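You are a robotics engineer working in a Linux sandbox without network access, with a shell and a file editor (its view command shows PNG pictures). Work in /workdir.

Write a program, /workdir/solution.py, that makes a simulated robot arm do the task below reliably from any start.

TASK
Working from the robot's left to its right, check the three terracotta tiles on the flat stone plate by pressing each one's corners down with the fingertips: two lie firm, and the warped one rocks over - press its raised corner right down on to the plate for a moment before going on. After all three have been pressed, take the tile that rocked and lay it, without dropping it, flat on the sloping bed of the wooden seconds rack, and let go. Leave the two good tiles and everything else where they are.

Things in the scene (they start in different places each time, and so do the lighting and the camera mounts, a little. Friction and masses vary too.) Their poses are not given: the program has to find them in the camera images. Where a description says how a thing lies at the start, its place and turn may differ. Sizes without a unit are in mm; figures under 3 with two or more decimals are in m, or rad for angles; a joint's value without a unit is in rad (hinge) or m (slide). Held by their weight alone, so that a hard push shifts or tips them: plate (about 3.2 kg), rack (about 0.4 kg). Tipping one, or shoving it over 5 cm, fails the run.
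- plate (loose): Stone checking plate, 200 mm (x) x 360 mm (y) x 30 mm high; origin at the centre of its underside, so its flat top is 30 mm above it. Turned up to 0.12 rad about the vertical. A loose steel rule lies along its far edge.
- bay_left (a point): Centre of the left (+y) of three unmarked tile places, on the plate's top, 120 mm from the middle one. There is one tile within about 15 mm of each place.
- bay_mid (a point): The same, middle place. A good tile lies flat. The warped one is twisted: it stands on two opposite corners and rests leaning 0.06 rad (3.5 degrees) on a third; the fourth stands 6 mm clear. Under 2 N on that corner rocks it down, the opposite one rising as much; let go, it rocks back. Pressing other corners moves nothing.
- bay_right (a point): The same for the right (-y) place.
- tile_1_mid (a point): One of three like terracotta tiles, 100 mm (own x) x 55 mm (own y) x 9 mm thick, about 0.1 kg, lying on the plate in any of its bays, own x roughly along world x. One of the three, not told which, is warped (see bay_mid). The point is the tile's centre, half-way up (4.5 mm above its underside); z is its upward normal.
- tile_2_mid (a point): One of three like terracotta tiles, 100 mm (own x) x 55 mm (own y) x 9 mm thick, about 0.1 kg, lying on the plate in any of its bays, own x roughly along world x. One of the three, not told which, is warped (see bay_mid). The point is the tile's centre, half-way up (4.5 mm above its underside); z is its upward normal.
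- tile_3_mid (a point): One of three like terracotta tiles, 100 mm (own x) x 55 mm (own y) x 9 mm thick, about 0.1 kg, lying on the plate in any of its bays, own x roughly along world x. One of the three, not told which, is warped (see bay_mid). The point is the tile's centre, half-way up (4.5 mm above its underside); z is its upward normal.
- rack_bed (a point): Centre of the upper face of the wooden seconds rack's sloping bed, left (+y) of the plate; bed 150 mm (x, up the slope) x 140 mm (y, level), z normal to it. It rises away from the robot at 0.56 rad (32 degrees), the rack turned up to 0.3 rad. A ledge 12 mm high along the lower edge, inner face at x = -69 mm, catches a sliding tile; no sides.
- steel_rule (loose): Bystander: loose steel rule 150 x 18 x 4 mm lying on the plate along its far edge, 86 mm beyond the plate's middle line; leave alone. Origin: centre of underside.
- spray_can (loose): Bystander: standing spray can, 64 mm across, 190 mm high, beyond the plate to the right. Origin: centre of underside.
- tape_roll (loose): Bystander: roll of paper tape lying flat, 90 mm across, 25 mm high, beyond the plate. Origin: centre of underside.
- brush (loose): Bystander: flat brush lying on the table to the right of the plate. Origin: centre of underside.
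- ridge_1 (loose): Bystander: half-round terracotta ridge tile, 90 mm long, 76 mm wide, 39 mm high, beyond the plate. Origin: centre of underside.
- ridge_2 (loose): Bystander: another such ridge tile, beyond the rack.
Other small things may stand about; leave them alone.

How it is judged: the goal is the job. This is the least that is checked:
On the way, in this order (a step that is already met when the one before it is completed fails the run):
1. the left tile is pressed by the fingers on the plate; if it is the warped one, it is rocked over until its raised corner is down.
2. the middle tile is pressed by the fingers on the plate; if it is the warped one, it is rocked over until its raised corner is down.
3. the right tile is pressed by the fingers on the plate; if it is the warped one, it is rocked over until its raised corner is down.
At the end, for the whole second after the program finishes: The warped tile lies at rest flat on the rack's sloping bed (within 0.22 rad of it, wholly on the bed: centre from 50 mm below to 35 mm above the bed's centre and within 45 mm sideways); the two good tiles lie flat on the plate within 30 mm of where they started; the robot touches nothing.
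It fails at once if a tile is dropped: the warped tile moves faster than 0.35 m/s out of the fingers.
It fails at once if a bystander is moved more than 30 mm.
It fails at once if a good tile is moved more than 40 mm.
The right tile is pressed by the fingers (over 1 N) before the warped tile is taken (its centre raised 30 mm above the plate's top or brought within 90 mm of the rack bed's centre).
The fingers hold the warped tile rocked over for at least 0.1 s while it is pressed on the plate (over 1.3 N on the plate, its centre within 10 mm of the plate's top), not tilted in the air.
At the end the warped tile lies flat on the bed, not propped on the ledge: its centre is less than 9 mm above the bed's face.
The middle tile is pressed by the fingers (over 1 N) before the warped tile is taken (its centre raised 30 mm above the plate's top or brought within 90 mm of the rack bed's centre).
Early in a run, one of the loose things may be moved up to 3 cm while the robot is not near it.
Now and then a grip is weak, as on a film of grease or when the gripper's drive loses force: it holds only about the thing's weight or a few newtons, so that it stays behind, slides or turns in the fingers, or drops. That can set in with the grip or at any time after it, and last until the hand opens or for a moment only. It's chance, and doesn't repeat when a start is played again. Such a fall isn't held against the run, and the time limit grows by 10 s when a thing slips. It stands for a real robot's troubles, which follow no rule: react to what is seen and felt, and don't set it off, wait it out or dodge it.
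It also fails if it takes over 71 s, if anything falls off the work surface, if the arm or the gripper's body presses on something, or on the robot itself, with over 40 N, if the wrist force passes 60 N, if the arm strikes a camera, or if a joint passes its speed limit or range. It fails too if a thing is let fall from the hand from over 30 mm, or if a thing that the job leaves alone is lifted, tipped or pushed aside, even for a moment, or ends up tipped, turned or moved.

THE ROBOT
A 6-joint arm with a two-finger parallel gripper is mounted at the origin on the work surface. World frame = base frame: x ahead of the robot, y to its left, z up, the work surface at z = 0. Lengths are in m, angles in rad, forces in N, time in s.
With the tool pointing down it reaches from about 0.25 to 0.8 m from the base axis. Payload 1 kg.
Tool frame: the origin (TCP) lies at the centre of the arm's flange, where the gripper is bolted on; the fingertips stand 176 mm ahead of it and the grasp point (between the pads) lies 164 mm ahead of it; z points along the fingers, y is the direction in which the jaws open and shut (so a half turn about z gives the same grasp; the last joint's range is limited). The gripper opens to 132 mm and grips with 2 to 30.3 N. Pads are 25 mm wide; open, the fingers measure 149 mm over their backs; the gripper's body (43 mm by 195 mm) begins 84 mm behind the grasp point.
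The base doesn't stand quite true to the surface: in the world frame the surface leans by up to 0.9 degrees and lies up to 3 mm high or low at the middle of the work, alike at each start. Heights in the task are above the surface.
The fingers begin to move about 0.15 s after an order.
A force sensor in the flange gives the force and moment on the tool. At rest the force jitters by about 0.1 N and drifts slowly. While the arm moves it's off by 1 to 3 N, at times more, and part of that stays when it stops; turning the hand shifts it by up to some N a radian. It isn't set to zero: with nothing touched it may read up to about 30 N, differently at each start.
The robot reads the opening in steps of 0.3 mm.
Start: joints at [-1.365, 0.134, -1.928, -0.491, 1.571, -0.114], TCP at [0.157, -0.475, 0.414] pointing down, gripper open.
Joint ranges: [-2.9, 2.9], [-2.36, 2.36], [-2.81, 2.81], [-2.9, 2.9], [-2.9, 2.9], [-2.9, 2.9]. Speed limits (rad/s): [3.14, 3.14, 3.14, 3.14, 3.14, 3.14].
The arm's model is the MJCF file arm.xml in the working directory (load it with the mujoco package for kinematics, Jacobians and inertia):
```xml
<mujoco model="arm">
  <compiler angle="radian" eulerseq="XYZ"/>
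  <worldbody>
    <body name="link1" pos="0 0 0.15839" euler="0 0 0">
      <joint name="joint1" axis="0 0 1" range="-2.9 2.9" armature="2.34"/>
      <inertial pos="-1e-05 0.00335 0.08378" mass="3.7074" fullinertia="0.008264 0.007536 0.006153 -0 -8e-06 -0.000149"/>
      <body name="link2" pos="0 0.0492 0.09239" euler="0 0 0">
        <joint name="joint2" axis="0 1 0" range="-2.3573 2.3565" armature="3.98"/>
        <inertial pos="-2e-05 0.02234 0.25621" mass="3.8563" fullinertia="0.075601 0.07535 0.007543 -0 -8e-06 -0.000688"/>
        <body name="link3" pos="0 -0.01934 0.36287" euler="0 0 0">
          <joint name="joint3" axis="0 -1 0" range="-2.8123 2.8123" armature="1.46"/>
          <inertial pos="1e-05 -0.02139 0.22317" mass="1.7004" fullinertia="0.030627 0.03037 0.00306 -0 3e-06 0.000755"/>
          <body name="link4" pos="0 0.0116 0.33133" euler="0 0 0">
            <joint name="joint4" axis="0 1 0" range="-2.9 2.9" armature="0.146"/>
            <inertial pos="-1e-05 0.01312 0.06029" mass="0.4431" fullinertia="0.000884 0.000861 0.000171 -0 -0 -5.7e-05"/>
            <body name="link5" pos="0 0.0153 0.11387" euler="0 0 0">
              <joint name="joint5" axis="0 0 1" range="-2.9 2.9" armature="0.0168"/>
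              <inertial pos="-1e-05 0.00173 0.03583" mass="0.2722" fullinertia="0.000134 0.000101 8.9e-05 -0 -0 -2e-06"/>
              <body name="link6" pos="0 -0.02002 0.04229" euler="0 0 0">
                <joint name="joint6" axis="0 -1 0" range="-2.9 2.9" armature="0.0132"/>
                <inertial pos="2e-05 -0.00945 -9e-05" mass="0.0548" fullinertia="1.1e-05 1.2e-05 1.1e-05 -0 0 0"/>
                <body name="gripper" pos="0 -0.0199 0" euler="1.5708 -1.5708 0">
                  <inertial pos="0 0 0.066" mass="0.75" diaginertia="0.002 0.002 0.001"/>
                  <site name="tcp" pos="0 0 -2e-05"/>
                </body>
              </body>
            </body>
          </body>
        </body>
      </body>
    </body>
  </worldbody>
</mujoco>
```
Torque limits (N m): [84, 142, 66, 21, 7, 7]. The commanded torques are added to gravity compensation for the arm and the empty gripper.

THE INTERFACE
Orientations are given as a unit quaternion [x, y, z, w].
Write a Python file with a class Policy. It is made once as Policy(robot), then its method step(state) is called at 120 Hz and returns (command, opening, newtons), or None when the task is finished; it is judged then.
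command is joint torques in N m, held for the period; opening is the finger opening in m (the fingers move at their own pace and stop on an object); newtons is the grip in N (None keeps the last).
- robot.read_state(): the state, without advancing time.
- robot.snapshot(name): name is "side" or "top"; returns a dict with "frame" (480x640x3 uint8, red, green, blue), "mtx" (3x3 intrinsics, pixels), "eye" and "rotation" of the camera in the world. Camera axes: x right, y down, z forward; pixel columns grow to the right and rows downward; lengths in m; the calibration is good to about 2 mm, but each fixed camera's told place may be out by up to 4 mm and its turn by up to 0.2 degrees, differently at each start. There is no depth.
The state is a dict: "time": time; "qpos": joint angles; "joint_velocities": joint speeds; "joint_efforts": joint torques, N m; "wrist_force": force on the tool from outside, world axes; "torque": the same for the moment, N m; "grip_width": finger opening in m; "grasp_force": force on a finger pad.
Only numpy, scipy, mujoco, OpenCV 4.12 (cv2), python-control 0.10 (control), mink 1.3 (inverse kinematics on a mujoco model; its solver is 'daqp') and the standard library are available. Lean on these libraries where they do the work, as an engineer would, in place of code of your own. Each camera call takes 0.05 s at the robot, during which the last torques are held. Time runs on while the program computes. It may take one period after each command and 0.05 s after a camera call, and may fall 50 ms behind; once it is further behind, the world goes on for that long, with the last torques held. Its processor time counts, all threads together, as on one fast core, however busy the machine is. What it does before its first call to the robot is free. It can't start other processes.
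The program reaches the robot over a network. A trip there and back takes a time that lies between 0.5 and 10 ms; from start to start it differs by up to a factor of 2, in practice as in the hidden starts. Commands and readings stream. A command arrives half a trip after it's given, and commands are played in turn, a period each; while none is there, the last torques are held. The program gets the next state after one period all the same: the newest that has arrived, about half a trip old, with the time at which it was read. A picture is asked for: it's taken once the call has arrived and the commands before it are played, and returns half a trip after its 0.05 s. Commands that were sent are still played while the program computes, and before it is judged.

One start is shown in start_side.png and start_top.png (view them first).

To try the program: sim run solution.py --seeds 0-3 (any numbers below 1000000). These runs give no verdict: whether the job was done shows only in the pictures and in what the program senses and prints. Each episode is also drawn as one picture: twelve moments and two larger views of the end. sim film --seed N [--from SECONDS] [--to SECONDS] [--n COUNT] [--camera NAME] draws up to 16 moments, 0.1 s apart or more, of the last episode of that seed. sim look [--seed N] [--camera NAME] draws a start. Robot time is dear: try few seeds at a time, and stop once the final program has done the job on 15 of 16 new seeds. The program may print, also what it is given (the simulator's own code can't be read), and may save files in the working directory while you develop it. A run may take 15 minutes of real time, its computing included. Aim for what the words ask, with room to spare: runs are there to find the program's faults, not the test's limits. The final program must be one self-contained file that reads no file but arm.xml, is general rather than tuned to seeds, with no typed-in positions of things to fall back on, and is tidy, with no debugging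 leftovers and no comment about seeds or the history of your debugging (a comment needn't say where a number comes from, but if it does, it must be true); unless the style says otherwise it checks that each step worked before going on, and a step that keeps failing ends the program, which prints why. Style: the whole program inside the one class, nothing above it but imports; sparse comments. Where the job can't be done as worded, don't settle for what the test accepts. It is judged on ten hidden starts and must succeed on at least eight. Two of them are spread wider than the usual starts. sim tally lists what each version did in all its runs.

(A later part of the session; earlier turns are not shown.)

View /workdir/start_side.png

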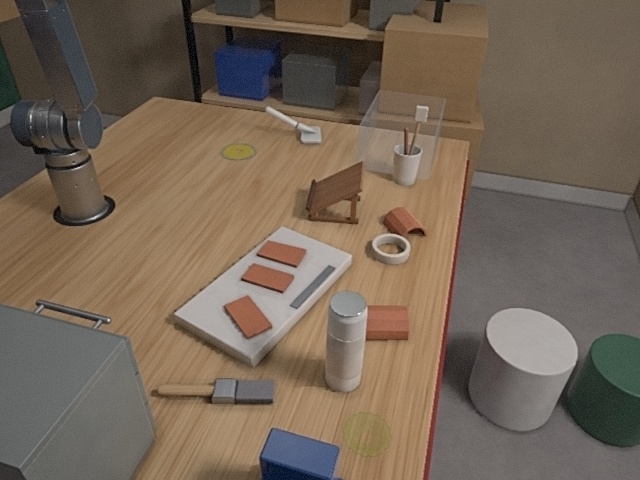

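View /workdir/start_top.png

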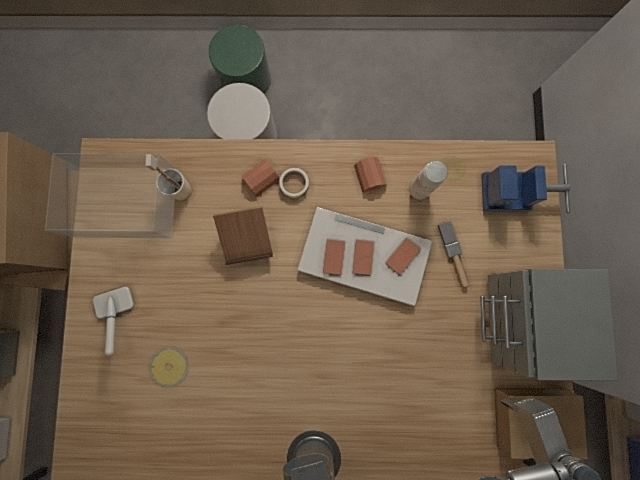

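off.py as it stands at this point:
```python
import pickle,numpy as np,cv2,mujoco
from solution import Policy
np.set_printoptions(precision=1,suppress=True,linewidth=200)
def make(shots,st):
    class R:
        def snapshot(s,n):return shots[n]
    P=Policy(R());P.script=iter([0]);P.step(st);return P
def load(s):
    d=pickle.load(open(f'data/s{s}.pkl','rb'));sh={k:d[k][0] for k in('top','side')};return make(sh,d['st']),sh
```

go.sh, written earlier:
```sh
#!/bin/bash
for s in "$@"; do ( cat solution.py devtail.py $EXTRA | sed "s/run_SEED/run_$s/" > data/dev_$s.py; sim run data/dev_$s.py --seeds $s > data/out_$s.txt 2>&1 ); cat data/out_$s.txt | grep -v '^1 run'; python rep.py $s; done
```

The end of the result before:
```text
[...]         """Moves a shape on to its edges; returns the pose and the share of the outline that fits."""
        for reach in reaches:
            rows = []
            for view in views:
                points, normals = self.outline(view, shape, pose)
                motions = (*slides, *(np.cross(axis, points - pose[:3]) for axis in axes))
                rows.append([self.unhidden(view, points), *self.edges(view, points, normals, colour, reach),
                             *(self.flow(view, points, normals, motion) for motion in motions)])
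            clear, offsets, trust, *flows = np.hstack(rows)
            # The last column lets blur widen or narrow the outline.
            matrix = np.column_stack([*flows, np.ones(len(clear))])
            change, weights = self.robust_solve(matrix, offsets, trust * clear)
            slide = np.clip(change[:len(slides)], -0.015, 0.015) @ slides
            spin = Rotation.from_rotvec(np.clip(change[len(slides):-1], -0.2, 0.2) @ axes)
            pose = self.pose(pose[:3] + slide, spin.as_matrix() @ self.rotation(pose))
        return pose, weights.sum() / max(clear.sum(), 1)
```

```bash
cd /workdir; md5sum solution.py; for r in 5000-5003 5004-5007; do sim run solution.py --seeds $r; done 2>&1 | tee data/final1.txt
```

```text
835d832beb265dc25356b1a6ed9272e9  solution.py
seed 5000: ran (47.23 s, 0.17 s of it while the program computed)
  peaks (forces smoothed over 0.04 s; joint_speed as a share of its limit): {'wrist_N': 7.97, 'joint_speed': 0.52}
  printed:
    Tile 1: rocks -0.0 mm, twist 0.01 mm
    Tile 2: rocks 0.0 mm, twist 0.00 mm
    Tile 3: rocks 4.6 mm, twist 0.65 mm
    The warped tile lies on the rack.
seed 5001: ran (47.5 s, 0.17 s of it while the program computed)
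  peaks (forces smoothed over 0.04 s; joint_speed as a share of its limit): {'wrist_N': 8.44, 'joint_speed': 0.54}
  printed:
    Tile 1: rocks 2.3 mm, twist 0.00 mm
    Tile 2: rocks 4.3 mm, twist 0.43 mm
    Tile 3: rocks 0.1 mm, twist 0.03 mm
    The warped tile lies on the rack.
seed 5002: ran (46.91 s, 0.19 s of it while the program computed)
  peaks (forces smoothed over 0.04 s; joint_speed as a share of its limit): {'wrist_N': 8.45, 'joint_speed': 0.5}
  printed:
    Tile 1: rocks 0.3 mm, twist 0.01 mm
    Tile 2: rocks 3.7 mm, twist 0.69 mm
    Tile 3: rocks 0.1 mm, twist 0.00 mm
    The warped tile lies on the rack.
seed 5003: ran (46.78 s, 0.18 s of it while the program computed)
  peaks (forces smoothed over 0.04 s; joint_speed as a share of its limit): {'wrist_N': 8.8, 'joint_speed': 0.5}
  printed:
    Tile 1: rocks 0.3 mm, twist 0.02 mm
    Tile 2: rocks 0.1 mm, twist 0.08 mm
    Tile 3: rocks 3.4 mm, twist 0.41 mm
    The warped tile lies on the rack.
seed 5000 drawn, picture: /workdir/pics/film_54_5000.png
seed 5001 drawn, picture: /workdir/pics/film_54_5001.png
seed 5002 drawn, picture: /workdir/pics/film_54_5002.png
seed 5003 drawn, picture: /workdir/pics/film_54_5003.png
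4 run
seed 5004: ran (47.35 s, 0.17 s of it while the program computed)
  peaks (forces smoothed over 0.04 s; joint_speed as a share of its limit): {'wrist_N': 8.13, 'joint_speed': 0.46}
  printed:
    Tile 1: rocks 0.2 mm, twist 0.01 mm
    Tile 2: rocks -0.1 mm, twist 0.05 mm
    Tile 3: rocks 4.3 mm, twist 0.60 mm
    The warped tile lies on the rack.
seed 5005: ran (47.99 s, 0.17 s of it while the program computed)
  peaks (forces smoothed over 0.04 s; joint_speed as a share of its limit): {'wrist_N': 9.16, 'joint_speed': 0.47}
  printed:
    Tile 1: rocks 0.1 mm, twist 0.03 mm
    Tile 2: rocks 0.0 mm, twist 0.02 mm
    Tile 3: rocks 3.5 mm, twist 0.71 mm
    The warped tile lies on the rack.
seed 5006: ran (47.02 s, 0.17 s of it while the program computed)
  peaks (forces smoothed over 0.04 s; joint_speed as a share of its limit): {'wrist_N': 8.4, 'joint_speed': 0.47}
  printed:
    Tile 1: rocks 0.1 mm, twist 0.00 mm
    Tile 2: rocks 0.1 mm, twist 0.00 mm
    Tile 3: rocks 3.7 mm, twist 0.75 mm
    The warped tile lies on the rack.
seed 5007: ran (46.76 s, 0.17 s of it while the program computed)
  peaks (forces smoothed over 0.04 s; joint_speed as a share of its limit): {'wrist_N': 7.97, 'joint_speed': 0.49}
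  printed:
    Tile 1: rocks 3.4 mm, twist 0.72 mm
    Tile 2: rocks 0.2 mm, twist 0.04 mm
    Tile 3: rocks 0.1 mm, twist 0.02 mm
    The warped tile lies on the rack.
seed 5004 drawn, picture: /workdir/pics/film_58_5004.png
seed 5005 drawn, picture: /workdir/pics/film_58_5005.png
seed 5006 drawn, picture: /workdir/pics/film_58_5006.png
seed 5007 drawn, picture: /workdir/pics/film_58_5007.png
4 run
```

```bash
cd /workdir; for r in 5008-5011 5012-5015; do sim run solution.py --seeds $r; done 2>&1 | tee data/final2.txt | grep -v drawn; python - <<'E'
import cv2,glob,numpy as np
for h in(0,1):
    ims=[]
    for s in range(5000+8*h,5008+8*h):
        f=cv2.imread(glob.glob(f'pics/film_*_{s}.png')[0]);z=lambda a,w:cv2.resize(a,(w,380),interpolation=cv2.INTER_CUBIC)
        im=np.hstack([z(f[55:200,65:225],420),z(f[675+110:675+400,730:1050],420)]);cv2.putText(im,str(s),(5,20),0,.7,(0,255,0),2);ims.append(im)
    cv2.imwrite(f'pics/end{h}.png',np.vstack([np.hstack(ims[i:i+2]) for i in range(0,8,2)]))
E
```

View /workdir/pics/end0.png

View /workdir/pics/end1.png

```text
seed 5008: ran (47.15 s, 0.17 s of it while the program computed)
  peaks (forces smoothed over 0.04 s; joint_speed as a share of its limit): {'wrist_N': 7.77, 'joint_speed': 0.44}
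  printed:
    Tile 1: rocks 0.1 mm, twist 0.03 mm
    Tile 2: rocks 3.5 mm, twist 0.22 mm
    Tile 3: rocks 0.1 mm, twist 0.07 mm
    The warped tile lies on the rack.
seed 5009: ran (46.09 s, 0.19 s of it while the program computed)
  peaks (forces smoothed over 0.04 s; joint_speed as a share of its limit): {'wrist_N': 7.31, 'joint_speed': 0.48}
  printed:
    Tile 1: rocks 0.3 mm, twist 0.00 mm
    Tile 2: rocks 3.4 mm, twist 0.55 mm
    Tile 3: rocks 0.2 mm, twist 0.04 mm
    The warped tile lies on the rack.
seed 5010: ran (47.68 s, 0.17 s of it while the program computed)
  peaks (forces smoothed over 0.04 s; joint_speed as a share of its limit): {'wrist_N': 7.93, 'joint_speed': 0.5}
  printed:
    Tile 1: rocks 0.4 mm, twist 0.02 mm
    Tile 2: rocks 4.0 mm, twist 0.46 mm
    Tile 3: rocks 0.0 mm, twist 0.00 mm
    The warped tile lies on the rack.
seed 5011: ran (45.95 s, 0.19 s of it while the program computed)
  peaks (forces smoothed over 0.04 s; joint_speed as a share of its limit): {'wrist_N': 7.84, 'joint_speed': 0.46}
  printed:
    Tile 1: rocks 3.7 mm, twist 0.33 mm
    Tile 2: rocks 0.2 mm, twist 0.07 mm
    Tile 3: rocks 0.3 mm, twist 0.07 mm
    The warped tile lies on the rack.
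4 run
seed 5012: ran (47.39 s, 0.17 s of it while the program computed)
  peaks (forces smoothed over 0.04 s; joint_speed as a share of its limit): {'wrist_N': 7.97, 'joint_speed': 0.54}
  printed:
    Tile 1: rocks 0.2 mm, twist 0.00 mm
    Tile 2: rocks 0.2 mm, twist 0.00 mm
    Tile 3: rocks 4.0 mm, twist 0.68 mm
    The warped tile lies on the rack.
seed 5013: ran (48.29 s, 0.18 s of it while the program computed)
  peaks (forces smoothed over 0.04 s; joint_speed as a share of its limit): {'wrist_N': 8.64, 'joint_speed': 0.46}
  printed:
    Tile 1: rocks 0.3 mm, twist 0.01 mm
    Tile 2: rocks 0.0 mm, twist 0.01 mm
    Tile 3: rocks 4.1 mm, twist 0.78 mm
    The warped tile lies on the rack.
seed 5014: ran (47.41 s, 0.17 s of it while the program computed)
  peaks (forces smoothed over 0.04 s; joint_speed as a share of its limit): {'wrist_N': 7.98, 'joint_speed': 0.49}
  printed:
    Tile 1: rocks 0.2 mm, twist 0.00 mm
    Tile 2: rocks 4.1 mm, twist 0.60 mm
    Tile 3: rocks 0.2 mm, twist 0.04 mm
    The warped tile lies on the rack.
seed 5015: ran (46.14 s, 0.18 s of it while the program computed)
  peaks (forces smoothed over 0.04 s; joint_speed as a share of its limit): {'wrist_N': 7.66, 'joint_speed': 0.45}
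  printed:
    Tile 1: rocks -0.0 mm, twist 0.02 mm
    Tile 2: rocks 4.0 mm, twist 0.67 mm
    Tile 3: rocks 0.5 mm, twist 0.01 mm
    The warped tile lies on the rack.
4 run
```

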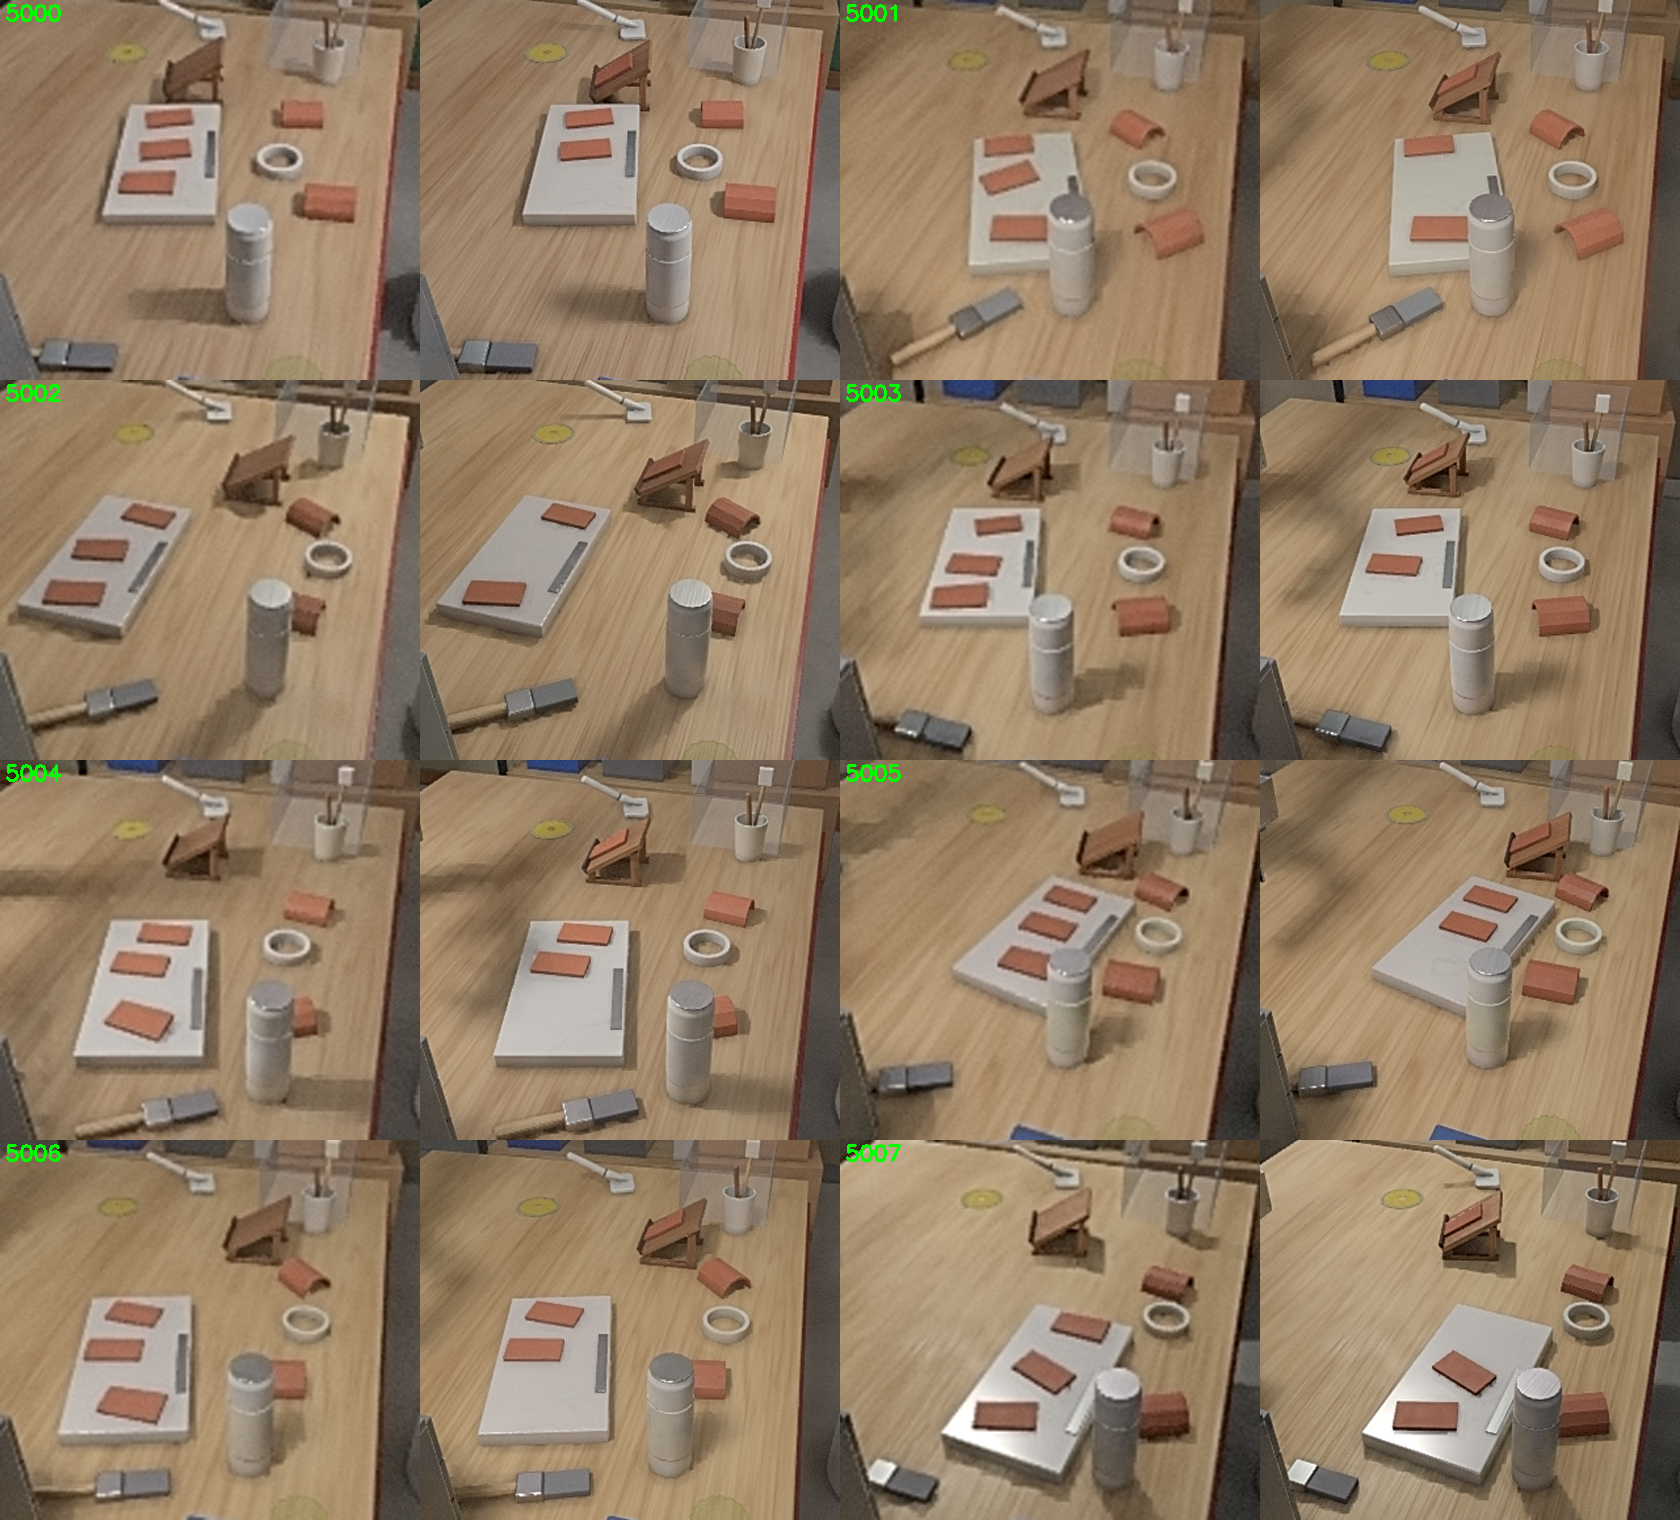

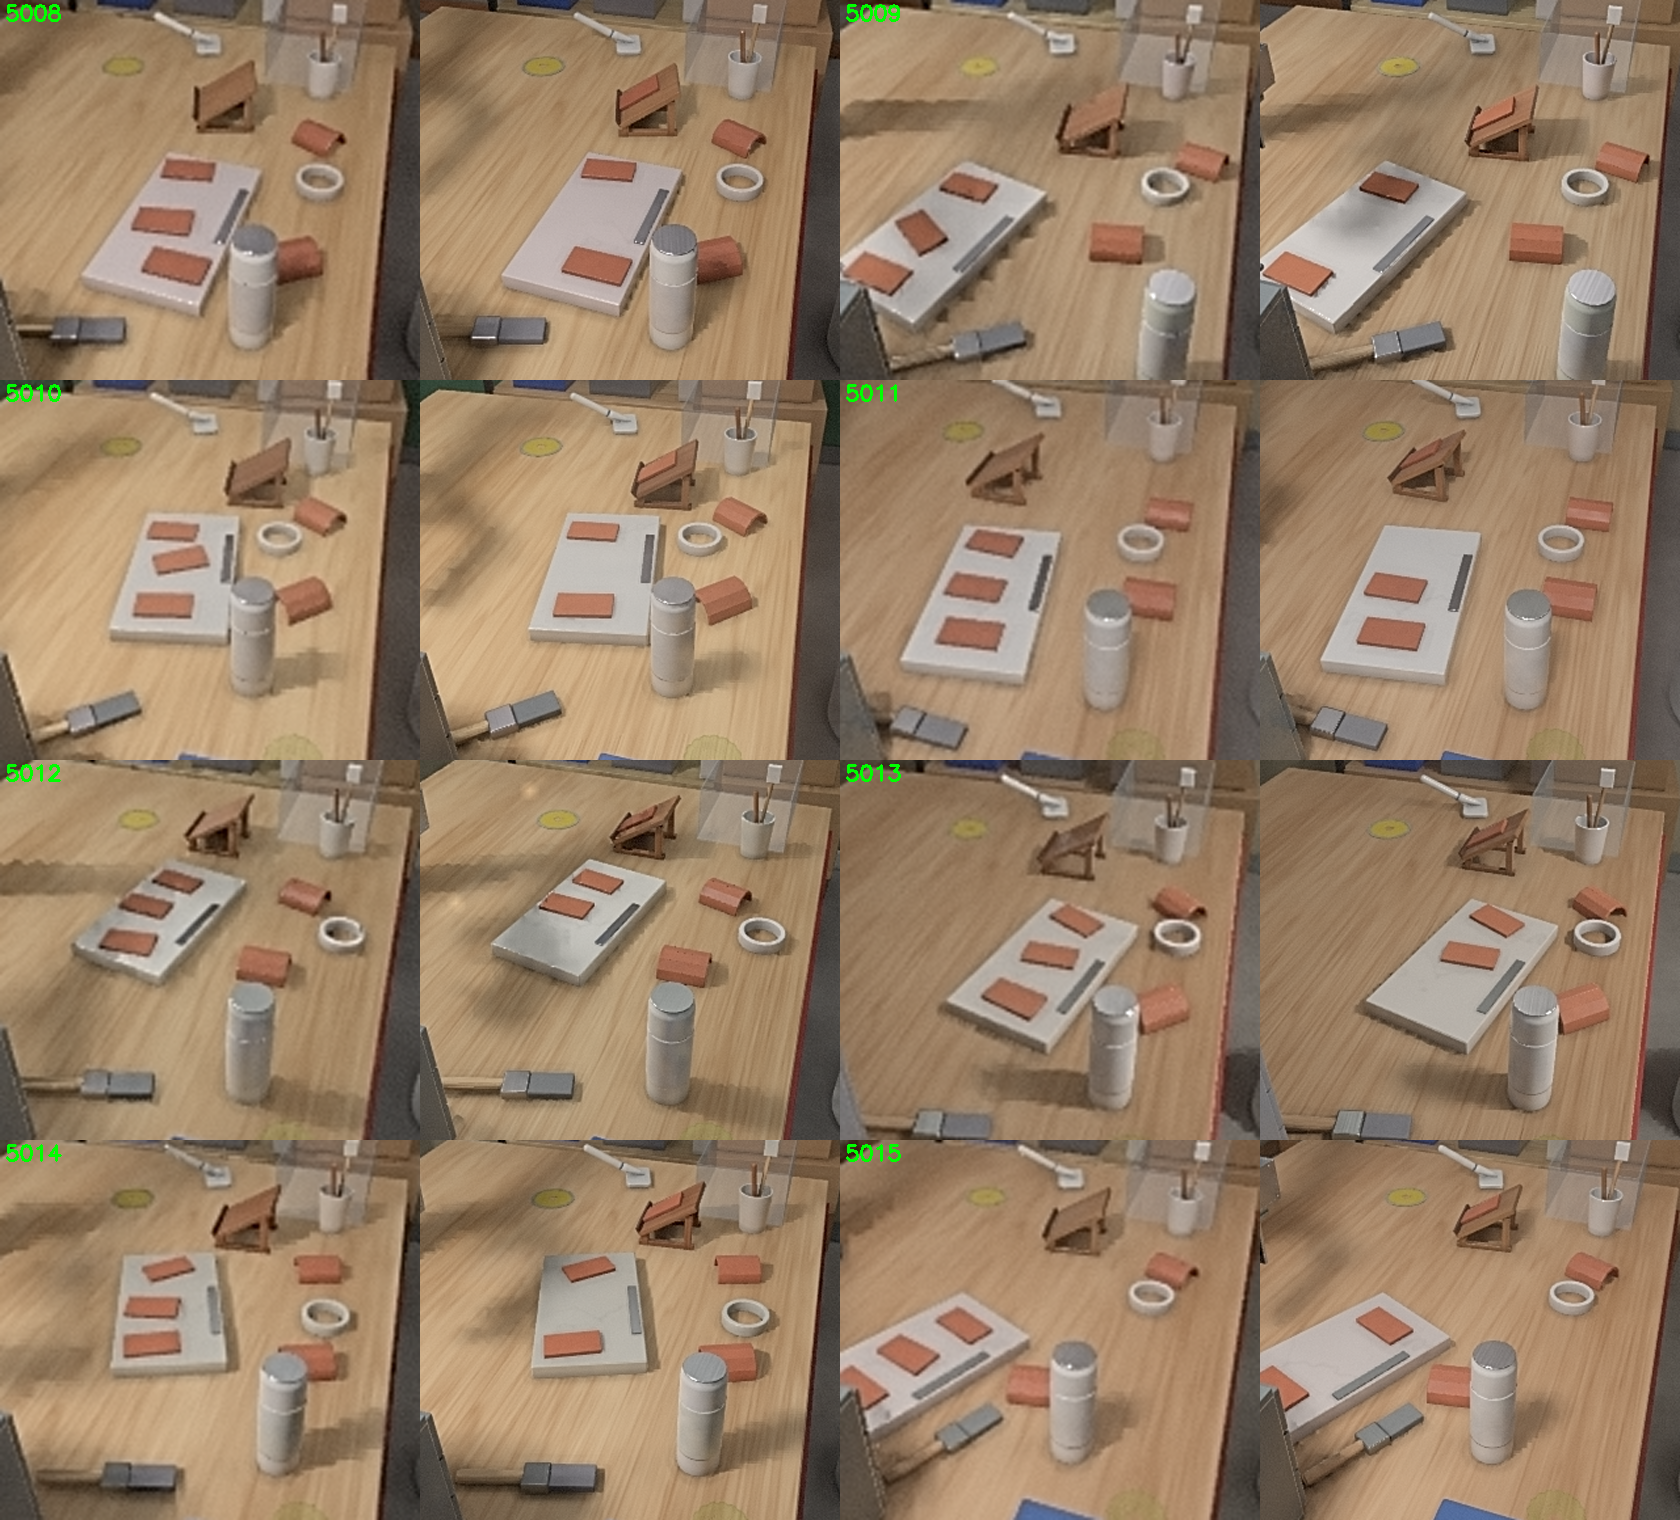

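```bash
cd /workdir; ./go.sh 5008 | grep -v drawn; python - <<'E'
from off import *
np.set_printoptions(precision=2)
for s in(5008,21,20):
    L,pics,ev,sh=pickle.load(open(f'data/run_{s}.pkl','rb'));RR=[e for e in ev if e[0]=='rocking'];t=np.array([l['time'] for l in L]);F=np.array([l['wrist_force'][2] for l in L])
    Z=np.array([e[5] for e in RR]);A=np.c_[Z[:,:2],np.ones(12)];good=np.arange(12)//4!=np.argmax([e[4] for e in RR])//4
    print(s,'height',(Z[:,2]-A@np.linalg.lstsq(A[good],Z[good,2])[0])*1e3)
    print('  force',np.array([F[(t>e[2]-.25)&(t<=e[2])].mean()-F[(t>e[1]+.1)&(t<e[1]+.3)].mean() for e in ev if e[0]=='press']))
E
md5sum solution.py; sim tally | tail -8
```

```text
seed 5008: ran (47.3 s, 0.35 s of it while the program computed)
  peaks (forces smoothed over 0.04 s; joint_speed as a share of its limit): {'wrist_N': 7.43, 'joint_speed': 0.44}
  printed:
    Tile 1: rocks 0.1 mm, twist 0.02 mm
    Tile 2: rocks 3.5 mm, twist 0.27 mm
    Tile 3: rocks 0.3 mm, twist 0.02 mm
    The warped tile lies on the rack.
  shift {'top': array([3.4, 2.1]), 'side': array([-2. ,  2.9])} sup 0.57 rock [ 0.1  0.   0.1 -0.   0.6  3.5 -0.6  0.3 -0.2 -0.   0.3 -0. ]
  surveys [2.5, 33.7] tile drift [1.  0.  0.1] [ 0.3 -1.9 -0.5] [ 2.1 -1.   0. ] can [ 778. -334.] [ 778. -334.] [ 778. -334.]
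  grasp [ 585.4 -162.    27.3    5.4    0.     0. ] [55. 20. 50.]
   touch 36.6 False dz -0.1
   pick 33.7-37.5 0.05 w 54.7 f 25.0
   carry 37.5-40.7 True w 54.7 f 25.0
   touch 41.6 True dz 2.1
   touch 42.0 True dz 1.9
   found [566.2 240.8  70.1  17.7 -32.1  -0.8] in rack [-22.1   8.5   9. ] rack [591.1 239.2  74.2  16.1 -32.1   0. ]
  good tiles moved [ 0.7  0.1 -0.6] [ 1.4 -0.1  0.3]
  rack moved by placing [0. 0. 0.] q3min -2.63 maxerr 6.4 min grip in carry [np.float64(25.0)]
5008 height [-0.03 -0.04  0.05  0.04 -0.17 -0.57 -0.19 -0.06 -0.04 -0.04  0.04  0.02]
  force [6.67 6.82 6.33 7.47 5.98 6.22 5.96 6.07 6.13 5.96 6.06 6.46]
21 height [-0.01 -0.01  0.01  0.01  0.01 -0.4  -0.07 -0.33 -0.01 -0.02  0.02  0.  ]
  force [7.22 7.37 7.35 7.32 5.97 5.99 6.01 5.39 6.8  6.86 6.05 7.01]
20 height [-0.02 -0.01  0.02  0.03 -0.02 -0.04  0.03  0.01 -0.02 -0.49 -0.06 -0.22]
  force [6.2  6.09 7.57 6.49 6.41 7.06 6.43 7.04 5.47 5.95 6.56 5.47]
835d832beb265dc25356b1a6ed9272e9  solution.py
version 21, data/dev_9.py: 1 runs, on seeds 9; peak wrist force 8 N, highest fall 55 mm, largest shift of a thing to be left alone 1 mm
version 22, data/dev_6.py: 1 runs, on seeds 6; peak wrist force 9 N, highest fall 25 mm, largest shift of a thing to be left alone 1 mm
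version 23, data/dev_6.py: 1 runs, on seeds 6; peak wrist force 8 N, highest fall 46 mm, largest shift of a thing to be left alone 1 mm
version 24, data/dev_22.py: 1 runs, on seeds 22; peak wrist force 8 N, highest fall 0 mm, largest shift of a thing to be left alone 1 mm
version 25, data/dev_20.py: 1 runs, on seeds 20; peak wrist force 8 N, highest fall 0 mm, largest shift of a thing to be left alone 1 mm
version 26, data/dev_21.py: 1 runs, on seeds 21; peak wrist force 8 N, highest fall 0 mm, largest shift of a thing to be left alone 1 mm
version 27, solution.py as it stands: 16 runs, on seeds 5000-5015; peak wrist force 9 N, highest fall 0 mm, largest shift of a thing to be left alone 1 mm
version 28, data/dev_5008.py: 1 runs, on seeds 5008; peak wrist force 7 N, highest fall 0 mm, largest shift of a thing to be left alone 1 mm
```

```bash
cd /workdir; sim tally | cut -c1-260
```

```text
versions 1-16: 40 runs
version 17, data/dev_5.py: 1 runs, on seeds 5; peak wrist force 8 N, highest fall 25 mm, largest shift of a thing to be left alone 1 mm
version 18, data/dev_6.py: 1 runs, on seeds 6; peak wrist force 9 N, highest fall 45 mm, largest shift of a thing to be left alone 1 mm
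version 19, data/dev_5.py: 1 runs, on seeds 5; peak wrist force 8 N, highest fall 25 mm, largest shift of a thing to be left alone 1 mm
version 20, data/dev_4.py: 1 runs, on seeds 4; peak wrist force 8 N, highest fall 45 mm, largest shift of a thing to be left alone 1 mm
version 21, data/dev_9.py: 1 runs, on seeds 9; peak wrist force 8 N, highest fall 55 mm, largest shift of a thing to be left alone 1 mm
version 22, data/dev_6.py: 1 runs, on seeds 6; peak wrist force 9 N, highest fall 25 mm, largest shift of a thing to be left alone 1 mm
version 23, data/dev_6.py: 1 runs, on seeds 6; peak wrist force 8 N, highest fall 46 mm, largest shift of a thing to be left alone 1 mm
version 24, data/dev_22.py: 1 runs, on seeds 22; peak wrist force 8 N, highest fall 0 mm, largest shift of a thing to be left alone 1 mm
version 25, data/dev_20.py: 1 runs, on seeds 20; peak wrist force 8 N, highest fall 0 mm, largest shift of a thing to be left alone 1 mm
version 26, data/dev_21.py: 1 runs, on seeds 21; peak wrist force 8 N, highest fall 0 mm, largest shift of a thing to be left alone 1 mm
version 27, solution.py as it stands: 16 runs, on seeds 5000-5015; peak wrist force 9 N, highest fall 0 mm, largest shift of a thing to be left alone 1 mm
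version 28, data/dev_5008.py: 1 runs, on seeds 5008; peak wrist force 7 N, highest fall 0 mm, largest shift of a thing to be left alone 1 mm
```

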